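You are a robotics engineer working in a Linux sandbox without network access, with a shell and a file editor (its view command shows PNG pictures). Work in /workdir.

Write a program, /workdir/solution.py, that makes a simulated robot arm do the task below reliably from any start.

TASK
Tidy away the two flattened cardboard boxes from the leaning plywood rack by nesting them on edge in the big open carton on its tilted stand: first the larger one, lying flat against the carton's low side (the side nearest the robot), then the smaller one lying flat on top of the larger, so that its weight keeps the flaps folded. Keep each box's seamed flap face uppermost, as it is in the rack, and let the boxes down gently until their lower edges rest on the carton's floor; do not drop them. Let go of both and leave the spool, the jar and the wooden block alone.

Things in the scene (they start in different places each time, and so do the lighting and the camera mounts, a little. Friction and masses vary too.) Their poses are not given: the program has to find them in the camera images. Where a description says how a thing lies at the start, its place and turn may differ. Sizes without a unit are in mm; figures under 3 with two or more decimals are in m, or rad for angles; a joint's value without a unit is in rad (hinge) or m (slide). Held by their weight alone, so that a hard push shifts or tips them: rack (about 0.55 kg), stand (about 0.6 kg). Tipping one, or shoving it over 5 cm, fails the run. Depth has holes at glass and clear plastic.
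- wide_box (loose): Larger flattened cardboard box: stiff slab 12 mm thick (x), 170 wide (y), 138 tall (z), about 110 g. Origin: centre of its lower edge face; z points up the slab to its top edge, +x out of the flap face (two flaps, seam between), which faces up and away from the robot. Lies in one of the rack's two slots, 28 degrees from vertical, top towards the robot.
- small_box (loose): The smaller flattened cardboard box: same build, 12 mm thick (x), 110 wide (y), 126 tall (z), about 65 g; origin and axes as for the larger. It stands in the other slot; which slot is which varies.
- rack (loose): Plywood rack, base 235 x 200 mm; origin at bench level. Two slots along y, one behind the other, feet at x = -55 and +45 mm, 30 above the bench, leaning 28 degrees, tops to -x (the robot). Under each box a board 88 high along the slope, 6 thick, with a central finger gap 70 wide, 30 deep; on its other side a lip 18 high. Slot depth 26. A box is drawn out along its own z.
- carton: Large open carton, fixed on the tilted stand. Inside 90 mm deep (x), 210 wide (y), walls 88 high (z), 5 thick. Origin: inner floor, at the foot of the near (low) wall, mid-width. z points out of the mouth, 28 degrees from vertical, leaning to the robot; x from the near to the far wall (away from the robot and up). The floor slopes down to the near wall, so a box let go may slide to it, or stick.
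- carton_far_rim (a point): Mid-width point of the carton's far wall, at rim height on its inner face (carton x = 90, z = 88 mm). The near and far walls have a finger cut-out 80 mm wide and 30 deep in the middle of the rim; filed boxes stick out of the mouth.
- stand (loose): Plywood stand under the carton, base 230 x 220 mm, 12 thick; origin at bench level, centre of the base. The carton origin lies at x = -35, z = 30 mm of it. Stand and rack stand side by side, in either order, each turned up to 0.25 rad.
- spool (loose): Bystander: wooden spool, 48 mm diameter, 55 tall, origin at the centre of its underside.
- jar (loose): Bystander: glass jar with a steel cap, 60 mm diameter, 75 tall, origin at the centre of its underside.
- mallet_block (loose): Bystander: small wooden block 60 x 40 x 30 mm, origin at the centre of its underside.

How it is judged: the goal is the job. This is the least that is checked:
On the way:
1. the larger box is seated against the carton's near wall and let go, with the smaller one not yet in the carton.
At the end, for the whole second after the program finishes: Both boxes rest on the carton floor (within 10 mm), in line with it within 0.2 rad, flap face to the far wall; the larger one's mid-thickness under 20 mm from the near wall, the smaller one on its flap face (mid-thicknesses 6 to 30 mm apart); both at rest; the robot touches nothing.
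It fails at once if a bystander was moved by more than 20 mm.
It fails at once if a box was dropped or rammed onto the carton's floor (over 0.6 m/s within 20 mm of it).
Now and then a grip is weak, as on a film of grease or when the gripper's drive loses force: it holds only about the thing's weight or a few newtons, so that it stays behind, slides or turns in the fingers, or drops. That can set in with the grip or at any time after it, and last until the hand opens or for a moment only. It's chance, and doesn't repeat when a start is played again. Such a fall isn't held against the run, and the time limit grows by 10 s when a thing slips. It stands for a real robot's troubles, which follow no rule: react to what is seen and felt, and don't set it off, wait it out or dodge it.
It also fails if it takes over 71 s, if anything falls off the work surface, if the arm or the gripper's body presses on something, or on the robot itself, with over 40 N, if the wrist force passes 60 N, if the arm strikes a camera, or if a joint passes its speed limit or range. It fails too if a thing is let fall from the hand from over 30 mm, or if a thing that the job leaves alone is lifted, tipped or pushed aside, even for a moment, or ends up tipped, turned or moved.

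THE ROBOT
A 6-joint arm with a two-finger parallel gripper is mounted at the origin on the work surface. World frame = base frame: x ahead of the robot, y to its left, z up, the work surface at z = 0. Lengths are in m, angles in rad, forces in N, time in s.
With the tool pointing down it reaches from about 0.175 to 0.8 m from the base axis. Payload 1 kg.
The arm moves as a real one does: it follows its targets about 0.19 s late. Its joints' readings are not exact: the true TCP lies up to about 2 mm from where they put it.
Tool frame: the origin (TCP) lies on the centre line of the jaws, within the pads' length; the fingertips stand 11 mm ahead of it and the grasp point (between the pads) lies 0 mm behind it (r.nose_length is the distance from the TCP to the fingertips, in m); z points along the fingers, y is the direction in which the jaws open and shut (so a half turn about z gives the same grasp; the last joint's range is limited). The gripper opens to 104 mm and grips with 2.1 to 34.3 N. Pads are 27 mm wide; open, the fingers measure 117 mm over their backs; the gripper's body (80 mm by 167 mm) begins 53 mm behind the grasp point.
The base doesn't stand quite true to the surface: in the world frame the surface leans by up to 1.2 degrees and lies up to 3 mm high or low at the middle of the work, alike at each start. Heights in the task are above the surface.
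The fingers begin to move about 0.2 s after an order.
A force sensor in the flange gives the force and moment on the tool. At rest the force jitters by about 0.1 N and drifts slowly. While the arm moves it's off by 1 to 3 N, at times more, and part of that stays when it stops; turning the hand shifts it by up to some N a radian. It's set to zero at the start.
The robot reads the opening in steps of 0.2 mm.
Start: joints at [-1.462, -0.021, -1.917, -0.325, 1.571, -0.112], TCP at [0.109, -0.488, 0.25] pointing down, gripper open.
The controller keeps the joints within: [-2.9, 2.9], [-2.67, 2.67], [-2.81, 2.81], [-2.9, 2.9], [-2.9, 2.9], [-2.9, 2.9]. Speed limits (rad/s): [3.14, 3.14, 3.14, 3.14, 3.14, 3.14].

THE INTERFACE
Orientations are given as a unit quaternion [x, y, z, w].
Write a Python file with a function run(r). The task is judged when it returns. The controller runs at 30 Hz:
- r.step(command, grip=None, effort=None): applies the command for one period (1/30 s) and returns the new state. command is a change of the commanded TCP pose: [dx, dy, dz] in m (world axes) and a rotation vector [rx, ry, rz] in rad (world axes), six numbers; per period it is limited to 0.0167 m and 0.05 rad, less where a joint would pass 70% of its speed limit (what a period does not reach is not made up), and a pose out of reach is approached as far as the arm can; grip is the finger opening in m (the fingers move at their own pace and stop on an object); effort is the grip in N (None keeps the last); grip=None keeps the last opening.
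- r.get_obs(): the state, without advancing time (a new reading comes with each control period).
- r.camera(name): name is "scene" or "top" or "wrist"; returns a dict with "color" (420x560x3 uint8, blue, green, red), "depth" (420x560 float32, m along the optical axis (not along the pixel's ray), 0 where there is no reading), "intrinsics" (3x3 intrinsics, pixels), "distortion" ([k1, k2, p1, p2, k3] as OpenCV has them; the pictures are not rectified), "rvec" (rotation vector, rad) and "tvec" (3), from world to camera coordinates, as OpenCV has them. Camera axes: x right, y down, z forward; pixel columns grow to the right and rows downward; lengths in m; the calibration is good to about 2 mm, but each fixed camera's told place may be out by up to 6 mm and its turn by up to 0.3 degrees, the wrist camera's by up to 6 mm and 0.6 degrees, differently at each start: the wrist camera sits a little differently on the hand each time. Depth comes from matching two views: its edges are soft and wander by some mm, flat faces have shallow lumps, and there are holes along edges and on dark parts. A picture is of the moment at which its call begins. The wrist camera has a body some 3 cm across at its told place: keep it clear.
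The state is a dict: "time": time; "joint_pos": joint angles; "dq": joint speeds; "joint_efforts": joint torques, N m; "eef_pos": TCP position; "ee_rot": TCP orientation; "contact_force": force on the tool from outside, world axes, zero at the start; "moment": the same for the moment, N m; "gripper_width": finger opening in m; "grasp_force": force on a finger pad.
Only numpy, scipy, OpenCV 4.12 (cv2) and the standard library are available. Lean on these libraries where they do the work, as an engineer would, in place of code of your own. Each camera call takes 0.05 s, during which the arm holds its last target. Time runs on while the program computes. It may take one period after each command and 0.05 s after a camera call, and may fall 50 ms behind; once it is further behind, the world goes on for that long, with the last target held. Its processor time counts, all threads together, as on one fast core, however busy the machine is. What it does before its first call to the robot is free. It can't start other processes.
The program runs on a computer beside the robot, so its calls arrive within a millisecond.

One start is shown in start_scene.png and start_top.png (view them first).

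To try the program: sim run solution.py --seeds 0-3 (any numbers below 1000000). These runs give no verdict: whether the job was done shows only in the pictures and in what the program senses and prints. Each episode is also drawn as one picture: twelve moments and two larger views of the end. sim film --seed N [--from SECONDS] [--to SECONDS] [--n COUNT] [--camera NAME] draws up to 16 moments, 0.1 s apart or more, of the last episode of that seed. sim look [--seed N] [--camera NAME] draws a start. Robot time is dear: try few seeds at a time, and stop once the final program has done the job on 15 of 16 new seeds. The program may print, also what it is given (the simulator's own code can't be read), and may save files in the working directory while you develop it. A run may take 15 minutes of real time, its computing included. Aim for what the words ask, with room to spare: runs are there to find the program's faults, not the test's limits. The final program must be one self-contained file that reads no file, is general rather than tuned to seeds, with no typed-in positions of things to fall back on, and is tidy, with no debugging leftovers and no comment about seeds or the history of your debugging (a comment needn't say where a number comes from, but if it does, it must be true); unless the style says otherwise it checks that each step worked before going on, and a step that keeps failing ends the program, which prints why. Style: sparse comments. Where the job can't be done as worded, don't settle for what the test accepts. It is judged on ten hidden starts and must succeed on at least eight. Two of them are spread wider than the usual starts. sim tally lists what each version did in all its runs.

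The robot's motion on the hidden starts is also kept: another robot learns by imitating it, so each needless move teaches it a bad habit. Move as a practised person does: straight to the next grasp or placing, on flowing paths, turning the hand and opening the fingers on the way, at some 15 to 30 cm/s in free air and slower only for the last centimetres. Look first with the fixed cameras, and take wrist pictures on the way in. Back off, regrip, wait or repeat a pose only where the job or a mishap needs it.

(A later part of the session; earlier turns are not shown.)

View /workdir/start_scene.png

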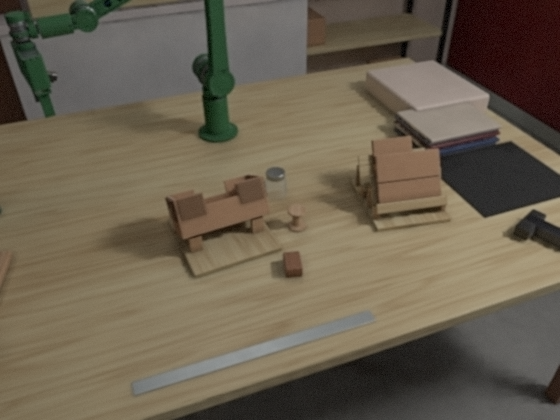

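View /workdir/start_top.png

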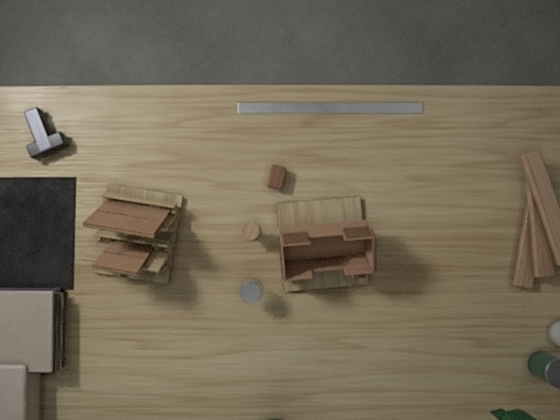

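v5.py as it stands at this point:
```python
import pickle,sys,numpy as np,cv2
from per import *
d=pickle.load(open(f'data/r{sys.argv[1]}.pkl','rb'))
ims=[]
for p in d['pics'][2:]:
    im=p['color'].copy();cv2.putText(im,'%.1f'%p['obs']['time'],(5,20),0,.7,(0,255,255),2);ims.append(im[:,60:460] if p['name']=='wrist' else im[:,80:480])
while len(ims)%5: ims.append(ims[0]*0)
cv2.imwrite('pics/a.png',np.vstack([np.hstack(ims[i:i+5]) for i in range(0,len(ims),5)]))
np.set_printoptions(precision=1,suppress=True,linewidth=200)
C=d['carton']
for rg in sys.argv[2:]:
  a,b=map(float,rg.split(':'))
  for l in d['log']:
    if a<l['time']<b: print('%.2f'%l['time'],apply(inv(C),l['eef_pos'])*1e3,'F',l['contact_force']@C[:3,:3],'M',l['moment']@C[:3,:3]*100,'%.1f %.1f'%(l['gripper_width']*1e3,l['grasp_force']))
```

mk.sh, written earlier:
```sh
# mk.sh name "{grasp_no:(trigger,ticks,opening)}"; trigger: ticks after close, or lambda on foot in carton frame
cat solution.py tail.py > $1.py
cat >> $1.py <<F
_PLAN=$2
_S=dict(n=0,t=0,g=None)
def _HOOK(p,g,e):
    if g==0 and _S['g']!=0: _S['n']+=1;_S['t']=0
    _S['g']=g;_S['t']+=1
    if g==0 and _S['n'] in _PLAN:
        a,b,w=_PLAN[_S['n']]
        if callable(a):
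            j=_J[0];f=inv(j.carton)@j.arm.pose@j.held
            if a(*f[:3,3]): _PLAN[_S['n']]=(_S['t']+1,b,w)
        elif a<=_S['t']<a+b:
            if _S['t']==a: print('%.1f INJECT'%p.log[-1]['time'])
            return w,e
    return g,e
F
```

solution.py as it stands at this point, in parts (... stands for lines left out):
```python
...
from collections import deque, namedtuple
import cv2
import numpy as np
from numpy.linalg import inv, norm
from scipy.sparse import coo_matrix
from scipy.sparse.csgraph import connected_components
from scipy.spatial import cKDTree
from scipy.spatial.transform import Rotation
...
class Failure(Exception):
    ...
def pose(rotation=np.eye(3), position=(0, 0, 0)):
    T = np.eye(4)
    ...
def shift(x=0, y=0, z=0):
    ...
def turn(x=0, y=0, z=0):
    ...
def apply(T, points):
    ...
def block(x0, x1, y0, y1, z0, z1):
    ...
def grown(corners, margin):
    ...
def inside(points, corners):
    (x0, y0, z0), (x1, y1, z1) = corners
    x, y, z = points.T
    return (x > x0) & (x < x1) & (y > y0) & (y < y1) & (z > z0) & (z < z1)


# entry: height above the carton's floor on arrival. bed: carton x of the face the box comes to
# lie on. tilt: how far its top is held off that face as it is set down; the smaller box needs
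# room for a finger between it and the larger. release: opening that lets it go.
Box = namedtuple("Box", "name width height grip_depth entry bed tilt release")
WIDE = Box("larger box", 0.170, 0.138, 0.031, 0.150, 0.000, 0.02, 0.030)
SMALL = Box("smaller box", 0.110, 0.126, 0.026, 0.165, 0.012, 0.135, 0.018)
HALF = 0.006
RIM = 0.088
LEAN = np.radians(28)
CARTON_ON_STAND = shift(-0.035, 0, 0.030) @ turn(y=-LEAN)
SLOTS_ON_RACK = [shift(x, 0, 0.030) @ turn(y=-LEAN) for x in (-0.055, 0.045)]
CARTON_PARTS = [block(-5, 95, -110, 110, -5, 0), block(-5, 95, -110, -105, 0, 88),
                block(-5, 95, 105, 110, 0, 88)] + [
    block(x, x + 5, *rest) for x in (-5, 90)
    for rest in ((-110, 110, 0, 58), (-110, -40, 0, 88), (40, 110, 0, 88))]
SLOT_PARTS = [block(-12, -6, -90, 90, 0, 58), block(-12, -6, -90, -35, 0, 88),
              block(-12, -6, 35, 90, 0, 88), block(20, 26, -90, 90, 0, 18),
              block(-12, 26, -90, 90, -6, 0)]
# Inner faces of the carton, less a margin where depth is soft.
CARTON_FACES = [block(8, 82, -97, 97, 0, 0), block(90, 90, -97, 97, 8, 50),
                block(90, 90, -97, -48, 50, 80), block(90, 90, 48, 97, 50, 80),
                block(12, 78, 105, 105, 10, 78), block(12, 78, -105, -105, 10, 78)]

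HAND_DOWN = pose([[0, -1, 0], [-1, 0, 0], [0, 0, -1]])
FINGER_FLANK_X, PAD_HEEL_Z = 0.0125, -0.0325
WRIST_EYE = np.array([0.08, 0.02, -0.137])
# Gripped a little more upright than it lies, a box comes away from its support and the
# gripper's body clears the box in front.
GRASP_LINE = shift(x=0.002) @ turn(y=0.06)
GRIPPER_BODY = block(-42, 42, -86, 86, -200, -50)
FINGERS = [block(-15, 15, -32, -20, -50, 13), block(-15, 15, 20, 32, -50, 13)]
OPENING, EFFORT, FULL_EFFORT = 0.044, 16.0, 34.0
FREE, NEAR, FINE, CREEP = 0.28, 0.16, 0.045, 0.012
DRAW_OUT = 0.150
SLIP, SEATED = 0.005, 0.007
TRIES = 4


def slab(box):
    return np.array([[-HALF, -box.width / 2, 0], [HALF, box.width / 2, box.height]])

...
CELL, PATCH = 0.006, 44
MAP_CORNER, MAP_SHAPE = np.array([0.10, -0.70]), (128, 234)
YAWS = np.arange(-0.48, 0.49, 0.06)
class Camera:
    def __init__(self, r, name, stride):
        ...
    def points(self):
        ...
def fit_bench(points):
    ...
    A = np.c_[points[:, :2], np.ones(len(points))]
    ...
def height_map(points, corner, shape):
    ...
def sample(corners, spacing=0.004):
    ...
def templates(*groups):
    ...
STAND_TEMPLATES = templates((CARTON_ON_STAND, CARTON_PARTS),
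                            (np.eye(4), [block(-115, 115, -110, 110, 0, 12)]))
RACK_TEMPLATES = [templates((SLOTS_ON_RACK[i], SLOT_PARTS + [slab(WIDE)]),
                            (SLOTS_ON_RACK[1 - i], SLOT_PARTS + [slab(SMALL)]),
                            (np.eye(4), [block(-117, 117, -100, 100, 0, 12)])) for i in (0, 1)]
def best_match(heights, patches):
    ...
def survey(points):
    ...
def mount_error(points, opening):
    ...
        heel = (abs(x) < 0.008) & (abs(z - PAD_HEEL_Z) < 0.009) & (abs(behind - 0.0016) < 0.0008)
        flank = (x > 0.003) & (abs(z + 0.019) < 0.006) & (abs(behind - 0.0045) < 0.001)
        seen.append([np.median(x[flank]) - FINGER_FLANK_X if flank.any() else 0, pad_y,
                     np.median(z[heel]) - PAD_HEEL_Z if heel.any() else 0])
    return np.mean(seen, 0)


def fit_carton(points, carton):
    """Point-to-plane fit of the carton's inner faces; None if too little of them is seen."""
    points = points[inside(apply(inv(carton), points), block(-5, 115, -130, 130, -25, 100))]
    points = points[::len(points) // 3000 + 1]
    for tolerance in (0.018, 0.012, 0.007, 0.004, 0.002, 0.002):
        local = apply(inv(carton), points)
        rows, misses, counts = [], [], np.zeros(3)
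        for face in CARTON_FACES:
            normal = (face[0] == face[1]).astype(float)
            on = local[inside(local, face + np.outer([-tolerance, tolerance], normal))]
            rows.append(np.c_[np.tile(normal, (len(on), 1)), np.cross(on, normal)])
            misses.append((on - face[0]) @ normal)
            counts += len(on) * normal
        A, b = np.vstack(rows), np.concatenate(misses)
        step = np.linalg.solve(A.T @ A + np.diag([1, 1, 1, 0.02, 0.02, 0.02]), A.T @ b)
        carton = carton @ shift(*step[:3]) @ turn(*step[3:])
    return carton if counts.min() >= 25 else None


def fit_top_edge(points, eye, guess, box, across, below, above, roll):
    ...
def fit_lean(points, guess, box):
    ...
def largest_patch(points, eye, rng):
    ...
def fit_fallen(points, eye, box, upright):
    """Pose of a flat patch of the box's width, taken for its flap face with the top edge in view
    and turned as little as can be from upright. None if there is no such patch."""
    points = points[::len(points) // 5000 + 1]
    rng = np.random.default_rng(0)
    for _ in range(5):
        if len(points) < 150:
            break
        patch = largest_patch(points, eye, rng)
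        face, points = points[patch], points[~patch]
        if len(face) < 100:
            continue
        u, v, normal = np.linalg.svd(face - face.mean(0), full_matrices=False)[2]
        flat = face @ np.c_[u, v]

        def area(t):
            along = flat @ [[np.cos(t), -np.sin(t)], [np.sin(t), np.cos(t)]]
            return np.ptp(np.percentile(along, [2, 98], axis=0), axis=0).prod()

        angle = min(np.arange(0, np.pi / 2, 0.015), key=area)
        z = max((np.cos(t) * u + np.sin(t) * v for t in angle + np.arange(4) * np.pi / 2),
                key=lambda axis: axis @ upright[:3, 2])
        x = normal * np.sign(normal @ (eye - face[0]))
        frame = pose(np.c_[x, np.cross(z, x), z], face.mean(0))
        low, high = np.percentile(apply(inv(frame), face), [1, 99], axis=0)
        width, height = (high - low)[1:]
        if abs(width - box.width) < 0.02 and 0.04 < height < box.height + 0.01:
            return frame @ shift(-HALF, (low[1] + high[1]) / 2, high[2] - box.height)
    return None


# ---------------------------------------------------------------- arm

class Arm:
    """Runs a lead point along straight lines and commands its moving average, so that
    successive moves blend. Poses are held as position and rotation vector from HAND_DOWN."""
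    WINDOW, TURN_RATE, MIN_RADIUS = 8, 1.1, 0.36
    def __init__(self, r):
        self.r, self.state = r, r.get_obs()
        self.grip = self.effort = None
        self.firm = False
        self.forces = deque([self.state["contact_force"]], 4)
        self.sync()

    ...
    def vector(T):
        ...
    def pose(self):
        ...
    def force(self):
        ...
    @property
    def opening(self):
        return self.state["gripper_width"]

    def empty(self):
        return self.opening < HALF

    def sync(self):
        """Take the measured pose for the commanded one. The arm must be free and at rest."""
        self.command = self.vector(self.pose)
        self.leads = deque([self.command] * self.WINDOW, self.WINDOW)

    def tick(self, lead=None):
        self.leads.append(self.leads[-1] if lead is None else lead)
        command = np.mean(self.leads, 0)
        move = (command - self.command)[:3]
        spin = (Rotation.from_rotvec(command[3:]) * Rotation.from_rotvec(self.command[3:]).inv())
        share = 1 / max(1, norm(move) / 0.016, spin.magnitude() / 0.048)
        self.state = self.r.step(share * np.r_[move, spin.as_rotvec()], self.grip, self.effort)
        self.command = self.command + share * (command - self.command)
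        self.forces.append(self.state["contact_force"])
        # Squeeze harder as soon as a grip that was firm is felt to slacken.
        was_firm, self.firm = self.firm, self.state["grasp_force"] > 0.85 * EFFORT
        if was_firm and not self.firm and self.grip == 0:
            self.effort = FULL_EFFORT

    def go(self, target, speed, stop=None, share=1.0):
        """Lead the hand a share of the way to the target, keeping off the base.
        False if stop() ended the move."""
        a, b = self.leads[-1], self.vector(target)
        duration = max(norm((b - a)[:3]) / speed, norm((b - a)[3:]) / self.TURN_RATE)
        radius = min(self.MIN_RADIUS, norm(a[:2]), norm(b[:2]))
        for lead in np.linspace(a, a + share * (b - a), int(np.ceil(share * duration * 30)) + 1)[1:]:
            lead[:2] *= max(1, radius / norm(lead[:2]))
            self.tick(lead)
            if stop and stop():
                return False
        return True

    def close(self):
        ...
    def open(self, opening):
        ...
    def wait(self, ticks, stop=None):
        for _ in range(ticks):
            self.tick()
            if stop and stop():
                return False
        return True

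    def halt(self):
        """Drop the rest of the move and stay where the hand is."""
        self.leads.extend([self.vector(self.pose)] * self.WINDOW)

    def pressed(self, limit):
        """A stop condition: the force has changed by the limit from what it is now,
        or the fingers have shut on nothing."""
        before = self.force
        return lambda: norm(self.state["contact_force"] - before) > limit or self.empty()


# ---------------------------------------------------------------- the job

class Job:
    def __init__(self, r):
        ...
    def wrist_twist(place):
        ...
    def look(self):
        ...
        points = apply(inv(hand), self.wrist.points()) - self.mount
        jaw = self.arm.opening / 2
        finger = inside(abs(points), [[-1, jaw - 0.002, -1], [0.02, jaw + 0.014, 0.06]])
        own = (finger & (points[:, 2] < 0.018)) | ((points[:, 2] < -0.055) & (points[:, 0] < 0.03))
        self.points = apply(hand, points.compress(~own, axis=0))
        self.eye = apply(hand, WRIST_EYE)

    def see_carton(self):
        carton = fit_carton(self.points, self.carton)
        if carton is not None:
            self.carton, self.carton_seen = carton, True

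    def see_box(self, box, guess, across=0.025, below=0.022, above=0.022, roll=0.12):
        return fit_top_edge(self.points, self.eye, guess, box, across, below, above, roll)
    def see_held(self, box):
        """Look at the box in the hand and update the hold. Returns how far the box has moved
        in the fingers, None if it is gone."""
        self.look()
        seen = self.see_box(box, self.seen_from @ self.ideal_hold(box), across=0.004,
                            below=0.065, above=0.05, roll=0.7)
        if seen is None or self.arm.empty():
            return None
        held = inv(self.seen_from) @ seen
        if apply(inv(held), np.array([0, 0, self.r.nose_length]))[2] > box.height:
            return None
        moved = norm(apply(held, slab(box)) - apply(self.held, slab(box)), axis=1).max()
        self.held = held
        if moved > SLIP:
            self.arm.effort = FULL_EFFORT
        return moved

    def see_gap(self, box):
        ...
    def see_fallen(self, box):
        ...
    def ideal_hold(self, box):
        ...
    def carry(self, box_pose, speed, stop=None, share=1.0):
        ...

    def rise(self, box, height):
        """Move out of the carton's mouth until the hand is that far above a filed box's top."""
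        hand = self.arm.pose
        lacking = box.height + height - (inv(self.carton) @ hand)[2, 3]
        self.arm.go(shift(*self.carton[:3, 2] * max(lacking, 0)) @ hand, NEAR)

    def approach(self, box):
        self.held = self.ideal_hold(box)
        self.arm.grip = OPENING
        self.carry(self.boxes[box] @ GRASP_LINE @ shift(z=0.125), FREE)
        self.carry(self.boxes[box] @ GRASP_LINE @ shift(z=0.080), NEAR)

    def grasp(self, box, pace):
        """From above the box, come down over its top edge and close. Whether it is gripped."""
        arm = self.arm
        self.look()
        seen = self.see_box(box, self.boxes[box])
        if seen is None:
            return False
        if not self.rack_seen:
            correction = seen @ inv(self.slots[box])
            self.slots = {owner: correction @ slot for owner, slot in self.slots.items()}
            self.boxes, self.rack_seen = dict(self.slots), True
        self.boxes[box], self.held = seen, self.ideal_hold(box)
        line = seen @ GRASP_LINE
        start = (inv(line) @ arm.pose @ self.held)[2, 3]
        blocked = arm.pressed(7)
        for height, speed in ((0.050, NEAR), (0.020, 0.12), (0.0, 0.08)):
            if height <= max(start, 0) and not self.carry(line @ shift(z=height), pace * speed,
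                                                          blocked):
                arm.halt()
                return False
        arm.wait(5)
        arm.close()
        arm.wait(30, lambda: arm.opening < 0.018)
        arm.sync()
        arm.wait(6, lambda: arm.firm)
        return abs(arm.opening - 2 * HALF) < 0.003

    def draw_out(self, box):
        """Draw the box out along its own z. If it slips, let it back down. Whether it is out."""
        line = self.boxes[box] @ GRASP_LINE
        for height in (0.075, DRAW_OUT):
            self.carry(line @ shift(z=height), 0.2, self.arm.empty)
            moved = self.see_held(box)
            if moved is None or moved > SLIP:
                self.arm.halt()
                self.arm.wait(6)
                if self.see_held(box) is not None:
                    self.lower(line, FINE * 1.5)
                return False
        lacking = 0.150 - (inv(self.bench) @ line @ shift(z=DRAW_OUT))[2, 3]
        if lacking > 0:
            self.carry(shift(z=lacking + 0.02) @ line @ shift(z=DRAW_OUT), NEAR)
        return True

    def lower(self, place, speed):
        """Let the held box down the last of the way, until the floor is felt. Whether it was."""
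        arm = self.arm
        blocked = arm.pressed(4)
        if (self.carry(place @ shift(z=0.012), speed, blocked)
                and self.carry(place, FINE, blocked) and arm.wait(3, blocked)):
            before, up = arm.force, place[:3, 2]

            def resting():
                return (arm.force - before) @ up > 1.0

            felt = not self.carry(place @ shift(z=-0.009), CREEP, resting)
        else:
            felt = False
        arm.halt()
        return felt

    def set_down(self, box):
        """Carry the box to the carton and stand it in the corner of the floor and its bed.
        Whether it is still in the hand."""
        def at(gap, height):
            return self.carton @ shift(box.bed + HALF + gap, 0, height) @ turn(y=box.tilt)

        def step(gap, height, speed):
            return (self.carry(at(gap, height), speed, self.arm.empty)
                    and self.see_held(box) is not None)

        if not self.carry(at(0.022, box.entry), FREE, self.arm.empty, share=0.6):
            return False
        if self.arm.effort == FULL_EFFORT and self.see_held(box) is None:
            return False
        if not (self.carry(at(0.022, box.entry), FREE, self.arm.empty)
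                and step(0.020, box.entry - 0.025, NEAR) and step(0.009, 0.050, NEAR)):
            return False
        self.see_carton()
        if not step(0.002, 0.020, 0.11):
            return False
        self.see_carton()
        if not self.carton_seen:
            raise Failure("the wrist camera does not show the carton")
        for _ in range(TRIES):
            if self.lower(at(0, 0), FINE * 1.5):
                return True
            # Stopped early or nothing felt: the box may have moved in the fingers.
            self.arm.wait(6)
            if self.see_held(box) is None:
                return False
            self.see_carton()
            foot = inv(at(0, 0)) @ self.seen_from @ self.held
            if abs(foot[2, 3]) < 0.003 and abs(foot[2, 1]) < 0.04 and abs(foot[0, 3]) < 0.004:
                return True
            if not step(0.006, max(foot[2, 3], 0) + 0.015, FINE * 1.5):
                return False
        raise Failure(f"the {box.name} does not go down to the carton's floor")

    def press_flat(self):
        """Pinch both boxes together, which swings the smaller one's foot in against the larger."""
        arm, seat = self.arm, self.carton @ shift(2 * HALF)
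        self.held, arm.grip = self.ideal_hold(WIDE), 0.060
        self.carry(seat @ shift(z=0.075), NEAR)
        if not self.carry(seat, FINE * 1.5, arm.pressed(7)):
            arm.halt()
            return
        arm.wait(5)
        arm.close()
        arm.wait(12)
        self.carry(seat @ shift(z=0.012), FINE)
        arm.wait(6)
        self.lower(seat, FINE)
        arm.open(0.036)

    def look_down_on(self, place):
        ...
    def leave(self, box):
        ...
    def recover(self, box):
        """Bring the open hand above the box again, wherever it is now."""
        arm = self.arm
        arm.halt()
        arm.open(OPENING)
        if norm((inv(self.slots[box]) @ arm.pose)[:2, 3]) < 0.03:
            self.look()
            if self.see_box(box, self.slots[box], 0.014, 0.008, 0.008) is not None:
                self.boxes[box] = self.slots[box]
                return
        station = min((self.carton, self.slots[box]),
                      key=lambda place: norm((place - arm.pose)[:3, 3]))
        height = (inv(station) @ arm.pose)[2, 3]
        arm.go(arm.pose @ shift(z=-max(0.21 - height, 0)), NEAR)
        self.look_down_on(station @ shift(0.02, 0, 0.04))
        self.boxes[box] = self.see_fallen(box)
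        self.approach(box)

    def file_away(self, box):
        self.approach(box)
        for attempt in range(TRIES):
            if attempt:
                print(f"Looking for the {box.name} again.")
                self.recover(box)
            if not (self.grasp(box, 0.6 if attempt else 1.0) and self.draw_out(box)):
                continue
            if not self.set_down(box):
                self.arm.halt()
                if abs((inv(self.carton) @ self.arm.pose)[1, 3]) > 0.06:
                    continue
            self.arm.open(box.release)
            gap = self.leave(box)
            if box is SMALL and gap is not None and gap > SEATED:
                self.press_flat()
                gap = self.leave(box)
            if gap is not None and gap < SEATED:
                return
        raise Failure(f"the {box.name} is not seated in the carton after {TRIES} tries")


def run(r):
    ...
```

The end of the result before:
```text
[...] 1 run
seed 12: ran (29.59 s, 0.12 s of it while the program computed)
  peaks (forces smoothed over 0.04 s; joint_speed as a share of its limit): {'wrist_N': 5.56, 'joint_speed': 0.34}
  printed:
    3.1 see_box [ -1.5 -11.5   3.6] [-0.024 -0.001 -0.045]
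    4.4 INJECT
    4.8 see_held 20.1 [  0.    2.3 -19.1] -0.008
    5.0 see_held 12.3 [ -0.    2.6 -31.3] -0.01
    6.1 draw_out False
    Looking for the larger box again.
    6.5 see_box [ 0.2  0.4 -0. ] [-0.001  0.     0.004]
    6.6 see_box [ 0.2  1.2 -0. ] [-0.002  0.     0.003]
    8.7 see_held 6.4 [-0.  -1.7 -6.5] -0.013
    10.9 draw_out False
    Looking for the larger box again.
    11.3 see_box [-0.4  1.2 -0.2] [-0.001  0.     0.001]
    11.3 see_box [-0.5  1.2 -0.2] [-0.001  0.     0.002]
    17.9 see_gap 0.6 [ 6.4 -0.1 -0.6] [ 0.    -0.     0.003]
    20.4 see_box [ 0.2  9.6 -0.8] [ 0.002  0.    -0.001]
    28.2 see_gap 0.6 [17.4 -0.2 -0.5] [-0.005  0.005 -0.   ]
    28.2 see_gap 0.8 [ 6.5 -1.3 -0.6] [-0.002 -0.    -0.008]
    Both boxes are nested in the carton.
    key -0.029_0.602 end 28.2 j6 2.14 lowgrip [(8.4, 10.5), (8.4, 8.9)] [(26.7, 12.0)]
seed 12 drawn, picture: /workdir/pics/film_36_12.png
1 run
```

```bash
cd /workdir; python3 v5.py -0.039_0.605 4.7:6.5 | cut -c1-120; python3 - <<'E'
import pickle,numpy as np
np.set_printoptions(precision=2,suppress=True,linewidth=200)
L=pickle.load(open('/workdir/data/r-0.039_0.605.pkl','rb'))['log']
for l in L:
    if abs(l['dq']).max()>1.3: print('%.2f'%l['time'],l['dq'],l['joint_pos'],l['c']*30)
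print([(round(l['time'],2),l['e']) for a,l in zip(L,L[1:]) if a['e']!=l['e']])
E
```

View /workdir/pics/film_35_6.png

```text
4.73 [  5.1 458.8 112. ] F [ 0.5 -0.3  0.7] M [ 0.5 21.8  0.2] 17.4 0.0
4.77 [  5.1 458.8 111.9] F [-0.  -1.2  2.7] M [-8.  50.5  2.4] 11.8 16.0
4.80 [  5.1 458.8 111.9] F [-0.3 -1.4  3.4] M [-12.2  56.6   2.7] 11.8 16.0
4.83 [  5.1 458.8 111.9] F [-0.7 -1.2  3.3] M [-13.4  59.8   1.9] 11.8 16.0
4.87 [  5.1 458.8 111.9] F [-0.6 -1.2  3.6] M [-13.5  59.2   1.5] 11.8 16.0
4.90 [  5.1 458.8 111.9] F [-0.5 -1.   3.3] M [-12.2  56.6   2.2] 11.8 16.0
4.93 [  5.  458.8 112. ] F [ 0.5 -0.5 -0.3] M [ 2.2 30.9 -0.9] 11.8 15.9
4.97 [  4.9 458.5 112.6] F [ 0.6 -0.7 -1. ] M [-1.8 27.   1.2] 12.0 12.0
5.00 [  5.1 458.3 114.2] F [ 0.5 -0.3 -0.4] M [-0.9 32.8 -0.8] 12.0 5.1
5.03 [  5.4 458.2 116.7] F [ 1.   0.  -0.3] M [ 0.4 32.8 -2.9] 12.0 4.0
5.07 [  5.8 458.1 119.9] F [ 0.4 -0.7 -0.6] M [-1.6 35.4  1.2] 12.0 3.8
5.10 [  6.2 458.1 123.9] F [ 1.  -1.1 -1.2] M [-3.2 35.4 -0. ] 12.0 3.8
5.13 [  6.6 458.2 128.6] F [ 0.6 -0.6 -1.7] M [-2.5 35.1  0.3] 12.0 3.7
5.22 [  8.3 458.5 142.3] F [-0.4 -0.1  0. ] M [-0.3 30.  -1.3] 12.0 3.7
5.25 [  9.5 458.8 147.2] F [ 0.2 -0.3  1.2] M [-1.2 25.3 -2.6] 11.8 3.7
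5.28 [ 10.8 459.2 149.7] F [1.4 0.1 2.7] M [ 2.2 17.5 -1.1] 11.2 3.7
5.32 [ 11.4 459.3 149.2] F [ 1.  -1.2  9.8] M [-8.6 20.2 -0.2] 11.0 7.1
5.35 [ 11.9 459.6 147.1] F [ 3.2 -0.2  1.7] M [-1.1  8.6 -0.5] 11.7 2.2
5.38 [  9.2 459.1 142.2] F [ 1.1 -0.9 -0. ] M [-6.5 29.2 -1.5] 12.0 3.2
5.47 [  6.  458.1 133.7] F [ 1.3 -0.5  0.7] M [-0.3 22.  -1.7] 12.0 3.7
5.50 [  5.8 457.9 132. ] F [ 1.6 -0.5  1.3] M [-0.1 17.6 -1. ] 12.0 3.7
5.53 [  5.9 457.9 130.8] F [ 1.2 -0.4  1.2] M [-0.7 17.6 -0.7] 12.0 3.7
5.57 [  6.  457.9 130.1] F [ 1.4 -1.3  0.8] M [-2.7 20.6  1.1] 12.0 3.7
5.60 [  6.  458.  129.7] F [ 1.  -0.9  0.8] M [-1.9 22.1 -0.5] 12.0 3.7
5.63 [  6.  458.  129.6] F [ 1.5 -0.6  0.4] M [-3.7 23.7 -1.3] 12.0 3.7
5.67 [  6.  458.  129.6] F [ 1.2 -0.9  0.5] M [-2.2 22.7 -1.1] 12.0 3.7
5.70 [  6.  458.  129.7] F [ 1.1 -0.4  0. ] M [-0.2 20.5 -0.9] 12.0 3.7
5.73 [  6.  457.9 130.1] F [ 0.7 -0.3  0.1] M [ 1.5 27.2 -1.8] 12.0 3.7
5.77 [  6.4 458.  131.1] F [-0.  -0.4  0.7] M [-1.  36.1  0.1] 12.0 3.7
5.80 [  6.9 458.2 132.7] F [ 0.  -0.8  0.2] M [-1.7 35.8  1. ] 12.0 3.7
5.83 [  7.3 458.4 134.4] F [ 0.5 -0.8 -0. ] M [-1.4 32.4  0.3] 12.0 3.7
5.87 [  7.6 458.5 136.3] F [ 0.8 -0.1 -0.7] M [-2.7 28.2 -0.1] 12.0 3.7
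5.90 [  7.9 458.7 138.3] F [ 0.6 -0.1 -0.4] M [-2.2 29.3  0.1] 12.0 3.7
5.93 [  8.3 458.9 140.3] F [ 0.4 -0.5  0.8] M [-1.9 32.5  1. ] 12.0 3.7
5.97 [  8.9 459.1 141.1] F [1.1 0.2 1. ] M [ 2.4 21.1 -1.6] 12.0 3.7
6.00 [  8.4 459.  140.6] F [-0.5 -0.5  0.2] M [-5.1 35.8  0.7] 12.0 3.7
6.03 [  8.4 459.1 140.3] F [0.6 0.2 1.1] M [ 0.5 27.7 -1.5] 12.0 3.7
6.07 [  8.  459.  139.5] F [ 0.6 -0.2  1.1] M [ 0.1 29.5 -2.1] 12.0 3.7
6.10 [  7.7 458.9 138.8] F [ 0.3 -0.8  1.8] M [-1.7 33.2 -0.9] 15.2 0.3
6.13 [  7.5 458.8 138.1] F [ 1.2 -0.3  1.4] M [ 1.4 27.  -3. ] 21.8 0.3
6.17 [  7.2 458.7 137.5] F [ 1.2 -0.4  0.4] M [ 1.4 24.9 -2.1] 29.8 0.2
6.20 [  7.2 458.6 137.1] F [ 1.4 -0.4  0.6] M [-2.6 17.8 -0.5] 36.8 0.0
6.23 [  7.3 458.5 136.8] F [ 1.5 -0.1  0.7] M [-0.6 17.6 -2.4] 40.5 0.0
6.27 [  7.4 458.5 136.6] F [ 1.5 -0.2  1. ] M [-2.3 18.6 -2.3] 42.2 0.0
6.40 [  7.6 458.4 136. ] F [ 0.8 -0.3  0.6] M [ 0.2 18.8 -1.4] 43.8 0.0
6.43 [  7.6 458.4 136. ] F [ 1.  -0.3  0.8] M [ 0.5 19.7  0.1] 44.0 0.0
6.47 [  7.7 458.4 135.9] F [ 1.  -0.6  0.5] M [ 0.2 19.5  0.2] 44.0 0.0
15.08 [-0.19 -0.18 -1.03 -1.39  0.25 -0.04] [-0.54  0.07 -1.96 -0.85  1.76  1.16] [-0.2   0.03 -0.19 -0.15 -0.8  -0.07]
15.12 [-0.21 -0.15 -1.11 -1.54  0.28 -0.04] [-0.55  0.07 -1.99 -0.9   1.77  1.16] [-0.2   0.03 -0.19 -0.15 -0.8  -0.07]
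15.15 [-0.23 -0.12 -1.16 -1.67  0.3  -0.04] [-0.56  0.06 -2.03 -0.96  1.78  1.16] [-0.16  0.02 -0.18 -0.13 -0.7  -0.06]
15.18 [-0.25 -0.06 -1.18 -1.75  0.32 -0.04] [-0.56  0.06 -2.07 -1.01  1.79  1.16] [-0.13  0.02 -0.17 -0.11 -0.6  -0.05]
15.22 [-0.25  0.01 -1.15 -1.79  0.33 -0.04] [-0.57  0.06 -2.11 -1.07  1.8   1.15] [-0.09  0.01 -0.16 -0.09 -0.5  -0.04]
15.25 [-0.25  0.06 -1.09 -1.8   0.33 -0.03] [-0.58  0.06 -2.15 -1.13  1.81  1.15] [-0.05  0.01 -0.15 -0.07 -0.4  -0.04]
15.28 [-0.23  0.15 -0.98 -1.73  0.31 -0.02] [-0.59  0.06 -2.18 -1.19  1.82  1.15] [-0.02  0.   -0.14 -0.05 -0.3  -0.03]
15.32 [-0.21  0.24 -0.86 -1.64  0.28 -0.01] [-0.6   0.07 -2.21 -1.25  1.83  1.15] [ 0.02 -0.   -0.14 -0.04 -0.2  -0.02]
15.35 [-0.19  0.32 -0.73 -1.52  0.24  0.  ] [-0.6   0.08 -2.24 -1.3   1.84  1.15] [ 0.06 -0.01 -0.13 -0.02 -0.1  -0.01]
15.38 [-0.16  0.38 -0.58 -1.37  0.2   0.  ] [-0.61  0.09 -2.26 -1.35  1.85  1.15] [ 0.09 -0.01 -0.12  0.    0.    0.  ]
[(4.43, 16.0), (5.0, 34.0), (7.1, 16.0)]
```

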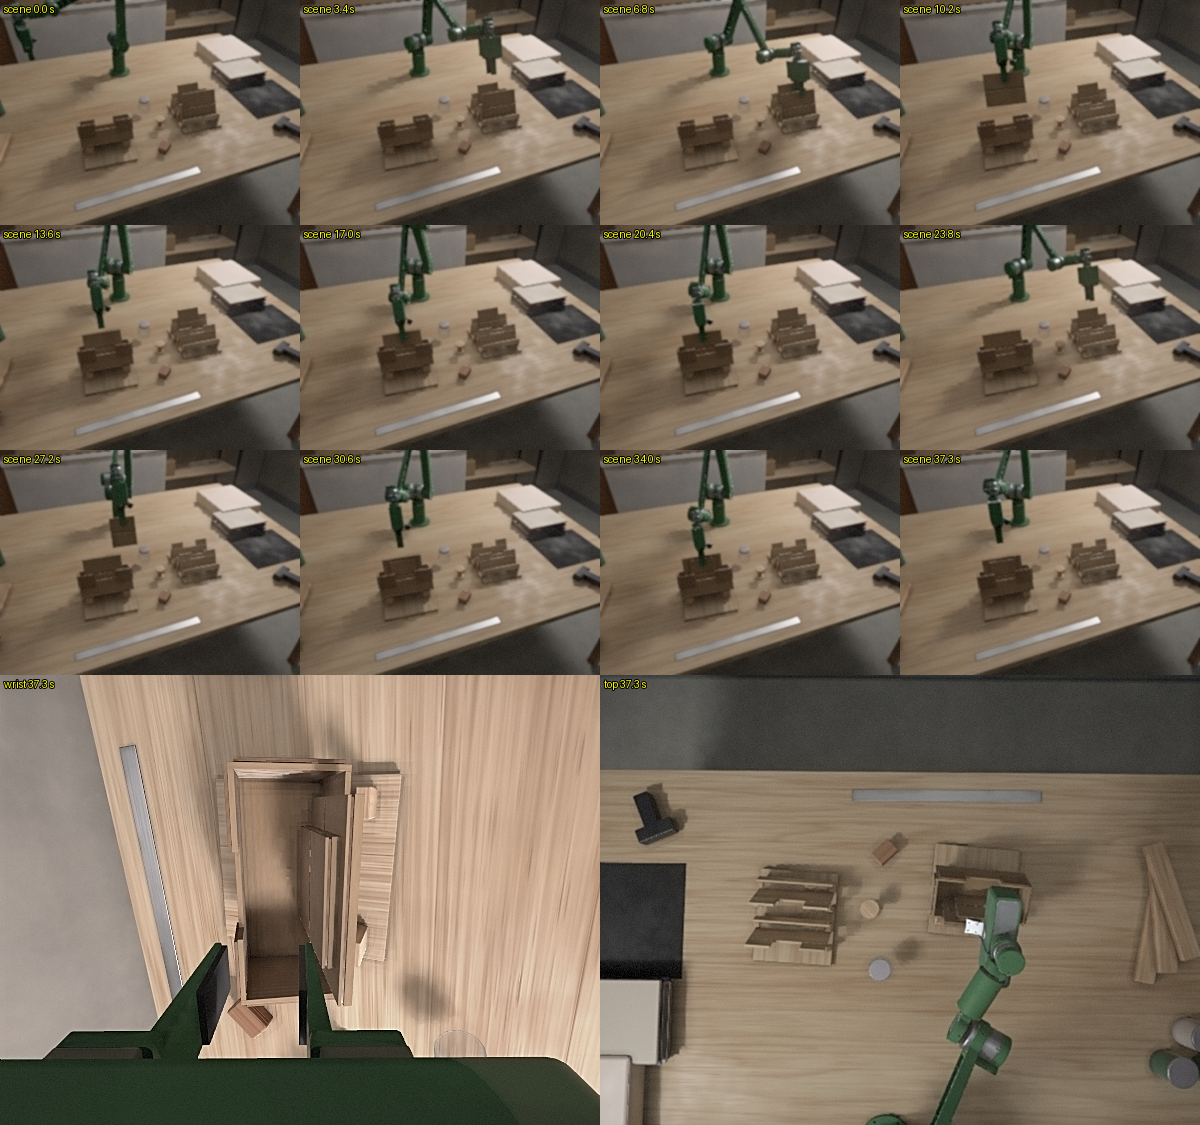

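```bash
cd /workdir; python3 - <<'E'
s=open('solution.py').read()
def rep(a,b):
    global s
    assert s.count(a)==1,a
    s=s.replace(a,b)
def between(a,b,new):
    global s
    i=s.index(a);j=s.index(b,i);s=s[:i]+new+s[j:]
rep("OPENING, EFFORT, FULL_EFFORT = 0.044, 16.0, 34.0","OPENING, EFFORT = 0.044, 16.0")
between("        # Squeeze harder","    def go(",'''        self.slackened |= self.slack()

''')
rep("self.firm = False","self.slackened = False")
rep('''    def sync(self):''','''    def slack(self):
        return self.state["grasp_force"] < 0.85 * EFFORT

    def sync(self):''')
rep('''        if moved > SLIP:
            self.arm.effort = FULL_EFFORT
''','')
rep("arm.wait(6, lambda: arm.firm)\n","arm.wait(6, lambda: not arm.slack())\n        arm.slackened = False\n")
rep("WINDOW, TURN_RATE, MIN_RADIUS = 8, 1.1, 0.36","WINDOW, TURN_LEVER, MIN_RADIUS = 8, 0.27, 0.36")
rep("max(norm((b - a)[:3]) / speed, norm((b - a)[3:]) / self.TURN_RATE)","max(norm((b - a)[:3]), norm((b - a)[3:]) * self.TURN_LEVER) / speed")
between("    def halt(","    def pressed",'''    def halt(self):
        """Drop the rest of the move and hold where the hand is, as on touching something."""
        self.leads.extend([self.vector(self.pose)] * self.WINDOW)

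    def brake(self):
        """Drop the rest of the move and let the hand run out to a stop."""
        self.leads.extend([0.3 * self.vector(self.pose) + 0.7 * self.command] * self.WINDOW)

''')
rep('''                block(12, 78, 105, 105, 10, 78), block(12, 78, -105, -105, 10, 78)]
''','''                block(12, 78, 105, 105, 10, 78), block(12, 78, -105, -105, 10, 78)]
NEAR_WALL = [block(0, 0, -97, 97, 8, 50), block(0, 0, -97, -48, 50, 80), block(0, 0, 48, 97, 50, 80)]
''')
rep("def fit_carton(points, carton):","def fit_carton(points, carton, faces):")
rep("for face in CARTON_FACES:","for face in faces:")
rep("block(-5, 115, -130, 130, -25, 100)","block(-20, 115, -130, 130, -25, 100)")
rep('''    def see_carton(self):
        carton = fit_carton(self.points, self.carton)''','''    def see_carton(self, empty=False):
        near_wall_shows = empty and apply(inv(self.carton), self.eye)[0] > 0.015
        carton = fit_carton(self.points, self.carton, CARTON_FACES + NEAR_WALL * int(near_wall_shows))''')
between("    def approach(","    def grasp(",'''    def approach(self, box, pace):
        self.held = self.ideal_hold(box)
        self.arm.grip = OPENING
        self.carry(self.boxes[box] @ GRASP_LINE @ shift(z=0.125), pace * FREE)
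        self.carry(self.boxes[box] @ GRASP_LINE @ shift(z=0.080), pace * NEAR)

    def foot(self, place):
        """The held box's pose, seen from a place."""
        return inv(place) @ self.arm.pose @ self.held

''')
between("        start = (inv(line)","        arm.wait(5)",'''        start = max(self.foot(line)[2, 3], 0)
        blocked = arm.pressed(7)
        for height, speed in ((0.050, NEAR), (0.020, 0.12), (0.0, 0.08)):
            if height <= start and not self.carry(line @ shift(z=height), pace * speed, blocked):
                arm.halt()
                arm.go(arm.pose @ shift(z=-0.03), NEAR)
                return False
''')
between("    def draw_out(","        lacking = 0.150",'''    def draw_out(self, box):
        """Draw the box out along its own z; let it back down if the grip fails. Whether it is out."""
        arm, line = self.arm, self.boxes[box] @ GRASP_LINE
        for height in (0.075, DRAW_OUT):
            firm = self.carry(line @ shift(z=height), 0.2, arm.slack)
            moved = self.see_held(box) if firm else None
            if moved is None or moved > SLIP:
                arm.brake()
                arm.wait(6)
                if self.see_held(box) is not None and self.foot(line)[2, 3] > 0.003:
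                    self.lower(line, 0.08)
                return False
''')
between("        if (self.carry(place @ shift(z=0.012)","            before, up",'''        high = self.foot(place)[2, 3] > 0.015
        if ((not high or self.carry(place @ shift(z=0.012), speed, blocked))
                and self.carry(place, FINE, blocked) and arm.wait(3, blocked)):
''')
between("        if not self.carry(at(0.022","        if not self.carton_seen",'''        middle = 0.044 - box.bed
        above = at(middle, box.entry)
        if not self.carry(above, FREE, arm.empty, share=0.6):
            return False
        if arm.slackened and self.see_held(box) is None:
            return False
        if not self.carry(above, FREE, arm.empty):
            return False
        for gap, height, speed in ((middle - 0.008, box.entry - 0.025, NEAR),
                                   (0.009, 0.050, NEAR), (0.002, 0.020, 0.11)):
            if not step(gap, height, speed):
                return False
            if box is WIDE:
                self.see_carton(empty=True)
        if box is SMALL:
            self.see_carton()
''')
rep('''        Whether it is still in the hand."""
''','''        Whether it is still in the hand."""
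        arm = self.arm

''')
between("        def step(gap","        middle =",'''        def step(gap, height, speed):
            return self.carry(at(gap, height), speed, arm.empty) and self.see_held(box) is not None

''')
rep("            self.arm.wait(6)\n            if self.see_held(box) is None","            arm.wait(6)\n            if self.see_held(box) is None")
rep("foot = inv(at(0, 0)) @ self.seen_from @ self.held","foot = self.foot(at(0, 0))")
rep('''        arm = self.arm
        arm.halt()
        arm.open(OPENING)''','''        arm = self.arm
        arm.brake()
        arm.open(OPENING)''')
rep('''                self.arm.halt()
                if abs(''','''                self.arm.brake()
                if abs(''')
rep('''        self.approach(box)

''','''        self.approach(box, CAREFUL)

''')
rep("        self.approach(box)\n","        self.approach(box, 1.0)\n")
rep("0.6 if attempt else 1.0","CAREFUL if attempt else 1.0")
rep("DRAW_OUT = 0.150\n","CAREFUL = 0.6\nDRAW_OUT = 0.150\n")
open('solution.py','w').write(s)
E
sed -n '/^class Arm/,$p' solution.py
sh mk.sh fa "{1:(lambda x,y,z:abs(y)<.06,8,.03)}"; sh mk.sh fb "{1:(22,8,.03),3:(lambda x,y,z:abs(y)<.02 and z<.05,2,.02)}"
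sim run fa.py --seeds 2; sim run fb.py --seeds 4
```

```text
class Arm:
    """Runs a lead point along straight lines and commands its moving average, so that
    successive moves blend. Poses are held as position and rotation vector from HAND_DOWN."""
    WINDOW, TURN_LEVER, MIN_RADIUS = 8, 0.27, 0.36

    def __init__(self, r):
        self.r, self.state = r, r.get_obs()
        self.grip = self.effort = None
        self.slackened = False
        self.forces = deque([self.state["contact_force"]], 4)
        self.sync()

    @staticmethod
    def vector(T):
        return np.r_[T[:3, 3], Rotation.from_matrix(T[:3, :3] @ HAND_DOWN[:3, :3].T).as_rotvec()]

    @property
    def pose(self):
        return pose(Rotation.from_quat(self.state["ee_rot"]).as_matrix(), self.state["eef_pos"])

    @property
    def force(self):
        return np.mean(self.forces, 0)

    @property
    def opening(self):
        return self.state["gripper_width"]

    def empty(self):
        return self.opening < HALF

    def slack(self):
        return self.state["grasp_force"] < 0.85 * EFFORT

    def sync(self):
        """Take the measured pose for the commanded one. The arm must be free and at rest."""
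        self.command = self.vector(self.pose)
        self.leads = deque([self.command] * self.WINDOW, self.WINDOW)

    def tick(self, lead=None):
        self.leads.append(self.leads[-1] if lead is None else lead)
        command = np.mean(self.leads, 0)
        move = (command - self.command)[:3]
        spin = (Rotation.from_rotvec(command[3:]) * Rotation.from_rotvec(self.command[3:]).inv())
        share = 1 / max(1, norm(move) / 0.016, spin.magnitude() / 0.048)
        self.state = self.r.step(share * np.r_[move, spin.as_rotvec()], self.grip, self.effort)
        self.command = self.command + share * (command - self.command)
        self.forces.append(self.state["contact_force"])
        self.slackened |= self.slack()

    def go(self, target, speed, stop=None, share=1.0):
        """Lead the hand a share of the way to the target, keeping off the base.
        False if stop() ended the move."""
        a, b = self.leads[-1], self.vector(target)
        duration = max(norm((b - a)[:3]), norm((b - a)[3:]) * self.TURN_LEVER) / speed
        radius = min(self.MIN_RADIUS, norm(a[:2]), norm(b[:2]))
        for lead in np.linspace(a, a + share * (b - a), int(np.ceil(share * duration * 30)) + 1)[1:]:
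            lead[:2] *= max(1, radius / norm(lead[:2]))
            self.tick(lead)
            if stop and stop():
                return False
        return True

    def close(self):
        self.grip, self.effort = 0.0, EFFORT

    def open(self, opening):
        self.grip = opening
        self.wait(20, lambda: self.opening > opening - 0.002)

    def wait(self, ticks, stop=None):
        for _ in range(ticks):
            self.tick()
            if stop and stop():
                return False
        return True

    def halt(self):
        """Drop the rest of the move and hold where the hand is, as on touching something."""
        self.leads.extend([self.vector(self.pose)] * self.WINDOW)

    def brake(self):
        """Drop the rest of the move and let the hand run out to a stop."""
        self.leads.extend([0.3 * self.vector(self.pose) + 0.7 * self.command] * self.WINDOW)

    def pressed(self, limit):
        """A stop condition: the force has changed by the limit from what it is now,
        or the fingers have shut on nothing."""
        before = self.force
        return lambda: norm(self.state["contact_force"] - before) > limit or self.empty()


# ---------------------------------------------------------------- the job

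class Job:
    def __init__(self, r):
        self.r, self.arm = r, Arm(r)
        self.wrist = Camera(r, "wrist", 2)
        self.bench, self.carton, self.slots = survey(Camera(r, "top", 1).points())
        self.boxes = dict(self.slots)
        self.mount = mount_error(apply(inv(self.arm.pose), self.wrist.points()), self.arm.opening)
        self.hand = HAND_DOWN
        if max(map(self.wrist_twist, [self.carton, *self.slots.values()])) > 1.2:
            self.hand = HAND_DOWN @ turn(z=-np.pi)
        self.carton_seen = self.rack_seen = False
        self.held = self.seen_from = self.points = self.eye = None

    @staticmethod
    def wrist_twist(place):
        """Bearing of the hand above a place less the place's heading; the last joint makes it up."""
        x, y, _ = apply(place, np.array([0, 0, 0.26]))
        return np.arctan2(y, x) - np.arctan2(place[1, 0], place[0, 0])

    # Seeing

    def look(self):
        """Take a wrist picture; keeps the hand's pose at that moment and the points off the hand."""
        self.arm.state = self.r.get_obs()
        self.seen_from = hand = self.arm.pose
        points = apply(inv(hand), self.wrist.points()) - self.mount
        jaw = self.arm.opening / 2
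        finger = inside(abs(points), [[-1, jaw - 0.002, -1], [0.02, jaw + 0.014, 0.06]])
        own = (finger & (points[:, 2] < 0.018)) | ((points[:, 2] < -0.055) & (points[:, 0] < 0.03))
        self.points = apply(hand, points.compress(~own, axis=0))
        self.eye = apply(hand, WRIST_EYE)

    def see_carton(self, empty=False):
        near_wall_shows = empty and apply(inv(self.carton), self.eye)[0] > 0.015
        carton = fit_carton(self.points, self.carton, CARTON_FACES + NEAR_WALL * int(near_wall_shows))
        if carton is not None:
            self.carton, self.carton_seen = carton, True

    def see_box(self, box, guess, across=0.025, below=0.022, above=0.022, roll=0.12):
        return fit_top_edge(self.points, self.eye, guess, box, across, below, above, roll)

    def see_held(self, box):
        """Look at the box in the hand and update the hold. Returns how far the box has moved
        in the fingers, None if it is gone."""
        self.look()
        seen = self.see_box(box, self.seen_from @ self.ideal_hold(box), across=0.004,
                            below=0.065, above=0.05, roll=0.7)
        if seen is None or self.arm.empty():
            return None
        held = inv(self.seen_from) @ seen
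        if apply(inv(held), np.array([0, 0, self.r.nose_length]))[2] > box.height:
            return None
        moved = norm(apply(held, slab(box)) - apply(self.held, slab(box)), axis=1).max()
        self.held = held
        return moved

    def see_gap(self, box):
        """How far the box's foot stands off its bed in the last picture. None unless the box
        is on the carton's floor with its top at the bed."""
        self.see_carton()
        bed = self.carton @ shift(box.bed + HALF)
        seen = self.see_box(box, bed, across=0.016 if box is WIDE else 0.004,
                            below=0.010, above=0.005, roll=0.04)
        if seen is not None and box is SMALL:
            seen = fit_lean(self.points, seen, box)
        if seen is None:
            return None
        self.boxes[box] = seen
        gap = abs((inv(bed) @ seen)[0, 3])
        # The larger box rests on the rim, so its top goes back as its foot stands off.
        return gap * RIM / (box.height - RIM) if box is WIDE else gap

    def see_fallen(self, box):
        """Find the box among the points of the last picture that nothing else accounts for."""
        other = SMALL if box is WIDE else WIDE
        near = self.points[inside(apply(inv(self.bench), self.points),
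                                  block(150, 850, -600, 600, 8, 230))]
        known = [(self.carton, CARTON_PARTS), (self.boxes[other], [slab(other)])]
        rest = near
        for place, parts in known + [(slot, SLOT_PARTS) for slot in self.slots.values()]:
            local = apply(inv(place), rest)
            rest = rest[~np.any([inside(local, grown(part, 0.006)) for part in parts], axis=0)]
        found = fit_fallen(rest, self.eye, box, self.carton)
        if found is None:
            raise Failure(f"the {box.name} has fallen out of the wrist camera's view")
        hand = found @ GRASP_LINE @ inv(self.ideal_hold(box))
        local = apply(inv(hand), near)
        in_the_way = sum(inside(local, part).sum() for part in FINGERS + [GRIPPER_BODY])
        lowest = apply(inv(self.bench) @ hand, sample(GRIPPER_BODY, 1))[:, 2].min()
        askew = min(np.diag(inv(self.carton) @ found)[:3]) < 0.75
        if askew or lowest < 0.005 or in_the_way > 40:
            raise Failure(f"the {box.name} has fallen where its top edge cannot be gripped")
        return found

    # Handling

    def ideal_hold(self, box):
        return inv(shift(z=box.height - box.grip_depth) @ self.hand)

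    def carry(self, box_pose, speed, stop=None, share=1.0):
        return self.arm.go(box_pose @ inv(self.held), speed, stop, share)

    def rise(self, box, height):
        """Move out of the carton's mouth until the hand is that far above a filed box's top."""
        hand = self.arm.pose
        lacking = box.height + height - (inv(self.carton) @ hand)[2, 3]
        self.arm.go(shift(*self.carton[:3, 2] * max(lacking, 0)) @ hand, NEAR)

    def approach(self, box, pace):
        self.held = self.ideal_hold(box)
        self.arm.grip = OPENING
        self.carry(self.boxes[box] @ GRASP_LINE @ shift(z=0.125), pace * FREE)
        self.carry(self.boxes[box] @ GRASP_LINE @ shift(z=0.080), pace * NEAR)

    def foot(self, place):
        """The held box's pose, seen from a place."""
        return inv(place) @ self.arm.pose @ self.held

    def grasp(self, box, pace):
        """From above the box, come down over its top edge and close. Whether it is gripped."""
        arm = self.arm
        self.look()
        seen = self.see_box(box, self.boxes[box])
        if seen is None:
            return False
        if not self.rack_seen:
            correction = seen @ inv(self.slots[box])
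            self.slots = {owner: correction @ slot for owner, slot in self.slots.items()}
            self.boxes, self.rack_seen = dict(self.slots), True
        self.boxes[box], self.held = seen, self.ideal_hold(box)
        line = seen @ GRASP_LINE
        start = max(self.foot(line)[2, 3], 0)
        blocked = arm.pressed(7)
        for height, speed in ((0.050, NEAR), (0.020, 0.12), (0.0, 0.08)):
            if height <= start and not self.carry(line @ shift(z=height), pace * speed, blocked):
                arm.halt()
                arm.go(arm.pose @ shift(z=-0.03), NEAR)
                return False
        arm.wait(5)
        arm.close()
        arm.wait(30, lambda: arm.opening < 0.018)
        arm.sync()
        arm.wait(6, lambda: not arm.slack())
        arm.slackened = False
        return abs(arm.opening - 2 * HALF) < 0.003

    def draw_out(self, box):
        """Draw the box out along its own z; let it back down if the grip fails. Whether it is out."""
        arm, line = self.arm, self.boxes[box] @ GRASP_LINE
        for height in (0.075, DRAW_OUT):
            firm = self.carry(line @ shift(z=height), 0.2, arm.slack)
            moved = self.see_held(box) if firm else None
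            if moved is None or moved > SLIP:
                arm.brake()
                arm.wait(6)
                if self.see_held(box) is not None and self.foot(line)[2, 3] > 0.003:
                    self.lower(line, 0.08)
                return False
        lacking = 0.150 - (inv(self.bench) @ line @ shift(z=DRAW_OUT))[2, 3]
        if lacking > 0:
            self.carry(shift(z=lacking + 0.02) @ line @ shift(z=DRAW_OUT), NEAR)
        return True

    def lower(self, place, speed):
        """Let the held box down the last of the way, until the floor is felt. Whether it was."""
        arm = self.arm
        blocked = arm.pressed(4)
        high = self.foot(place)[2, 3] > 0.015
        if ((not high or self.carry(place @ shift(z=0.012), speed, blocked))
                and self.carry(place, FINE, blocked) and arm.wait(3, blocked)):
            before, up = arm.force, place[:3, 2]

            def resting():
                return (arm.force - before) @ up > 1.0

            felt = not self.carry(place @ shift(z=-0.009), CREEP, resting)
        else:
            felt = False
        arm.halt()
        return felt

    def set_down(self, box):
        """Carry the box to the carton and stand it in the corner of the floor and its bed.
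        Whether it is still in the hand."""
        arm = self.arm

        def at(gap, height):
            return self.carton @ shift(box.bed + HALF + gap, 0, height) @ turn(y=box.tilt)

        def step(gap, height, speed):
            return self.carry(at(gap, height), speed, arm.empty) and self.see_held(box) is not None

        middle = 0.044 - box.bed
        above = at(middle, box.entry)
        if not self.carry(above, FREE, arm.empty, share=0.6):
            return False
        if arm.slackened and self.see_held(box) is None:
            return False
        if not self.carry(above, FREE, arm.empty):
            return False
        for gap, height, speed in ((middle - 0.008, box.entry - 0.025, NEAR),
                                   (0.009, 0.050, NEAR), (0.002, 0.020, 0.11)):
            if not step(gap, height, speed):
                return False
            if box is WIDE:
                self.see_carton(empty=True)
        if box is SMALL:
            self.see_carton()
        if not self.carton_seen:
            raise Failure("the wrist camera does not show the carton")
        for _ in range(TRIES):
            if self.lower(at(0, 0), FINE * 1.5):
                return True
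            # Stopped early or nothing felt: the box may have moved in the fingers.
            arm.wait(6)
            if self.see_held(box) is None:
                return False
            self.see_carton()
            foot = self.foot(at(0, 0))
            if abs(foot[2, 3]) < 0.003 and abs(foot[2, 1]) < 0.04 and abs(foot[0, 3]) < 0.004:
                return True
            if not step(0.006, max(foot[2, 3], 0) + 0.015, FINE * 1.5):
                return False
        raise Failure(f"the {box.name} does not go down to the carton's floor")

    def press_flat(self):
        """Pinch both boxes together, which swings the smaller one's foot in against the larger."""
        arm, seat = self.arm, self.carton @ shift(2 * HALF)
        self.held, arm.grip = self.ideal_hold(WIDE), 0.060
        self.carry(seat @ shift(z=0.075), NEAR)
        if not self.carry(seat, FINE * 1.5, arm.pressed(7)):
            arm.halt()
            return
        arm.wait(5)
        arm.close()
        arm.wait(12)
        self.carry(seat @ shift(z=0.012), FINE)
        arm.wait(6)
        self.lower(seat, FINE)
        arm.open(0.036)

    def look_down_on(self, place):
        """Look from where the flap face of a box standing there shows."""
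        self.arm.go(place @ shift(0.075, 0, 0.22) @ turn(y=SMALL.tilt) @ self.hand, NEAR)
        self.arm.wait(10)
        self.look()

    def leave(self, box):
        """Draw the open hand away from the box. Returns the gap at its foot, as see_gap does."""
        self.rise(box, 0.070)
        if box is SMALL:
            self.look_down_on(self.carton)
        else:
            self.look()
        return self.see_gap(box)

    def recover(self, box):
        """Bring the open hand above the box again, wherever it is now."""
        arm = self.arm
        arm.brake()
        arm.open(OPENING)
        if norm((inv(self.slots[box]) @ arm.pose)[:2, 3]) < 0.03:
            self.look()
            if self.see_box(box, self.slots[box], 0.014, 0.008, 0.008) is not None:
                self.boxes[box] = self.slots[box]
                return
        station = min((self.carton, self.slots[box]),
                      key=lambda place: norm((place - arm.pose)[:3, 3]))
        height = (inv(station) @ arm.pose)[2, 3]
        arm.go(arm.pose @ shift(z=-max(0.21 - height, 0)), NEAR)
        self.look_down_on(station @ shift(0.02, 0, 0.04))
        self.boxes[box] = self.see_fallen(box)
        self.approach(box, CAREFUL)

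    def file_away(self, box):
        self.approach(box, 1.0)
        for attempt in range(TRIES):
            if attempt:
                print(f"Looking for the {box.name} again.")
                self.recover(box)
            if not (self.grasp(box, CAREFUL if attempt else 1.0) and self.draw_out(box)):
                continue
            if not self.set_down(box):
                self.arm.brake()
                if abs((inv(self.carton) @ self.arm.pose)[1, 3]) > 0.06:
                    continue
            self.arm.open(box.release)
            gap = self.leave(box)
            if box is SMALL and gap is not None and gap > SEATED:
                self.press_flat()
                gap = self.leave(box)
            if gap is not None and gap < SEATED:
                return
        raise Failure(f"the {box.name} is not seated in the carton after {TRIES} tries")


def run(r):
    try:
        job = Job(r)
        job.file_away(WIDE)
        job.file_away(SMALL)
        gap = job.see_gap(WIDE)
        if gap is None or gap > SEATED:
            raise Failure("the larger box has shifted under the smaller")
        print("Both boxes are nested in the carton.")
    except Failure as failure:
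        print("Stopped:", failure)
seed 2: ran (27.87 s, 0.09 s of it while the program computed)
  peaks (forces smoothed over 0.04 s; joint_speed as a share of its limit): {'wrist_N': 6.75, 'joint_speed': 0.31}
  printed:
    3.5 see_box [-8.3 -0.9  3. ] [ 0.015 -0.     0.024]
    7.4 INJECT
    8.0 see_held None
    8.0 set_down False
    8.6 see_gap 14.4 [-2.2 -5.4 -0.6] [ 0.    -0.     0.016]
    Looking for the larger box again.
    10.1 see_fallen [20.  -5.4  2.7] [ 0.027 -0.167  0.   ]
    11.2 see_box [ 0.3  2.7 -1.7] [-0.025  0.     0.001]
    14.3 see_carton None [ 9.5  0.6 -1.6] [ 0.002 -0.099 -0.017]
    14.9 see_carton None [-9.5 -0.9  2.6] [-0.002  0.103  0.012]
    17.1 see_gap 2.3 [4.7 0.3 0.1] [ 0.001 -0.     0.001]
    19.1 see_box [0.3 0.3 0.4] [ 0.    -0.     0.002]
    26.5 see_gap 0.9 [18.9 -0.7  0.3] [-0.002 -0.007  0.   ]
    26.5 see_gap 1.4 [6.8 0.4 0.3] [-0.001  0.     0.001]
    Both boxes are nested in the carton.
    key -0.039_0.607 end 26.5 j6 2.18 lowgrip [] []
seed 2 drawn, picture: /workdir/pics/film_37_2.png
1 run
seed 4: ran (25.76 s, 0.09 s of it while the program computed)
  peaks (forces smoothed over 0.04 s; joint_speed as a share of its limit): {'wrist_N': 15.96, 'joint_speed': 0.33}
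  printed:
    3.7 see_box [4.6 1.5 7.6] [-0.013 -0.    -0.034]
    5.3 INJECT
    5.7 see_held None
    5.7 draw_out False
    Looking for the larger box again.
    6.2 see_box [-1.6  4.9 -0.1] [ 0.002 -0.     0.002]
    6.3 see_box [-1.6  4.9 -0.1] [ 0.002 -0.     0.003]
    13.7 see_gap 1.4 [ 5.2  1.5 -0.9] [ 0.001  0.    -0.001]
    15.8 see_box [ 0.1 -2.4 -0.2] [ 0.003 -0.     0.003]
    21.2 INJECT
    21.6 lower False
    21.8 see_held 15.5 [ -0.   -1.9 -15.5] -0.002
    24.4 see_gap 3.3 [21.3  1.2 -0.9] [ 0.001 -0.026 -0.   ]
    24.4 see_gap 2.1 [ 7.2  1.2 -0.9] [ 0.001 -0.     0.002]
    Both boxes are nested in the carton.
    key -0.015_0.606 end 24.4 j6 2.39 lowgrip [(21.5, 0.3), (21.5, 0.1)] [(21.5, 0.0)]
seed 4 drawn, picture: /workdir/pics/film_38_4.png
1 run
```

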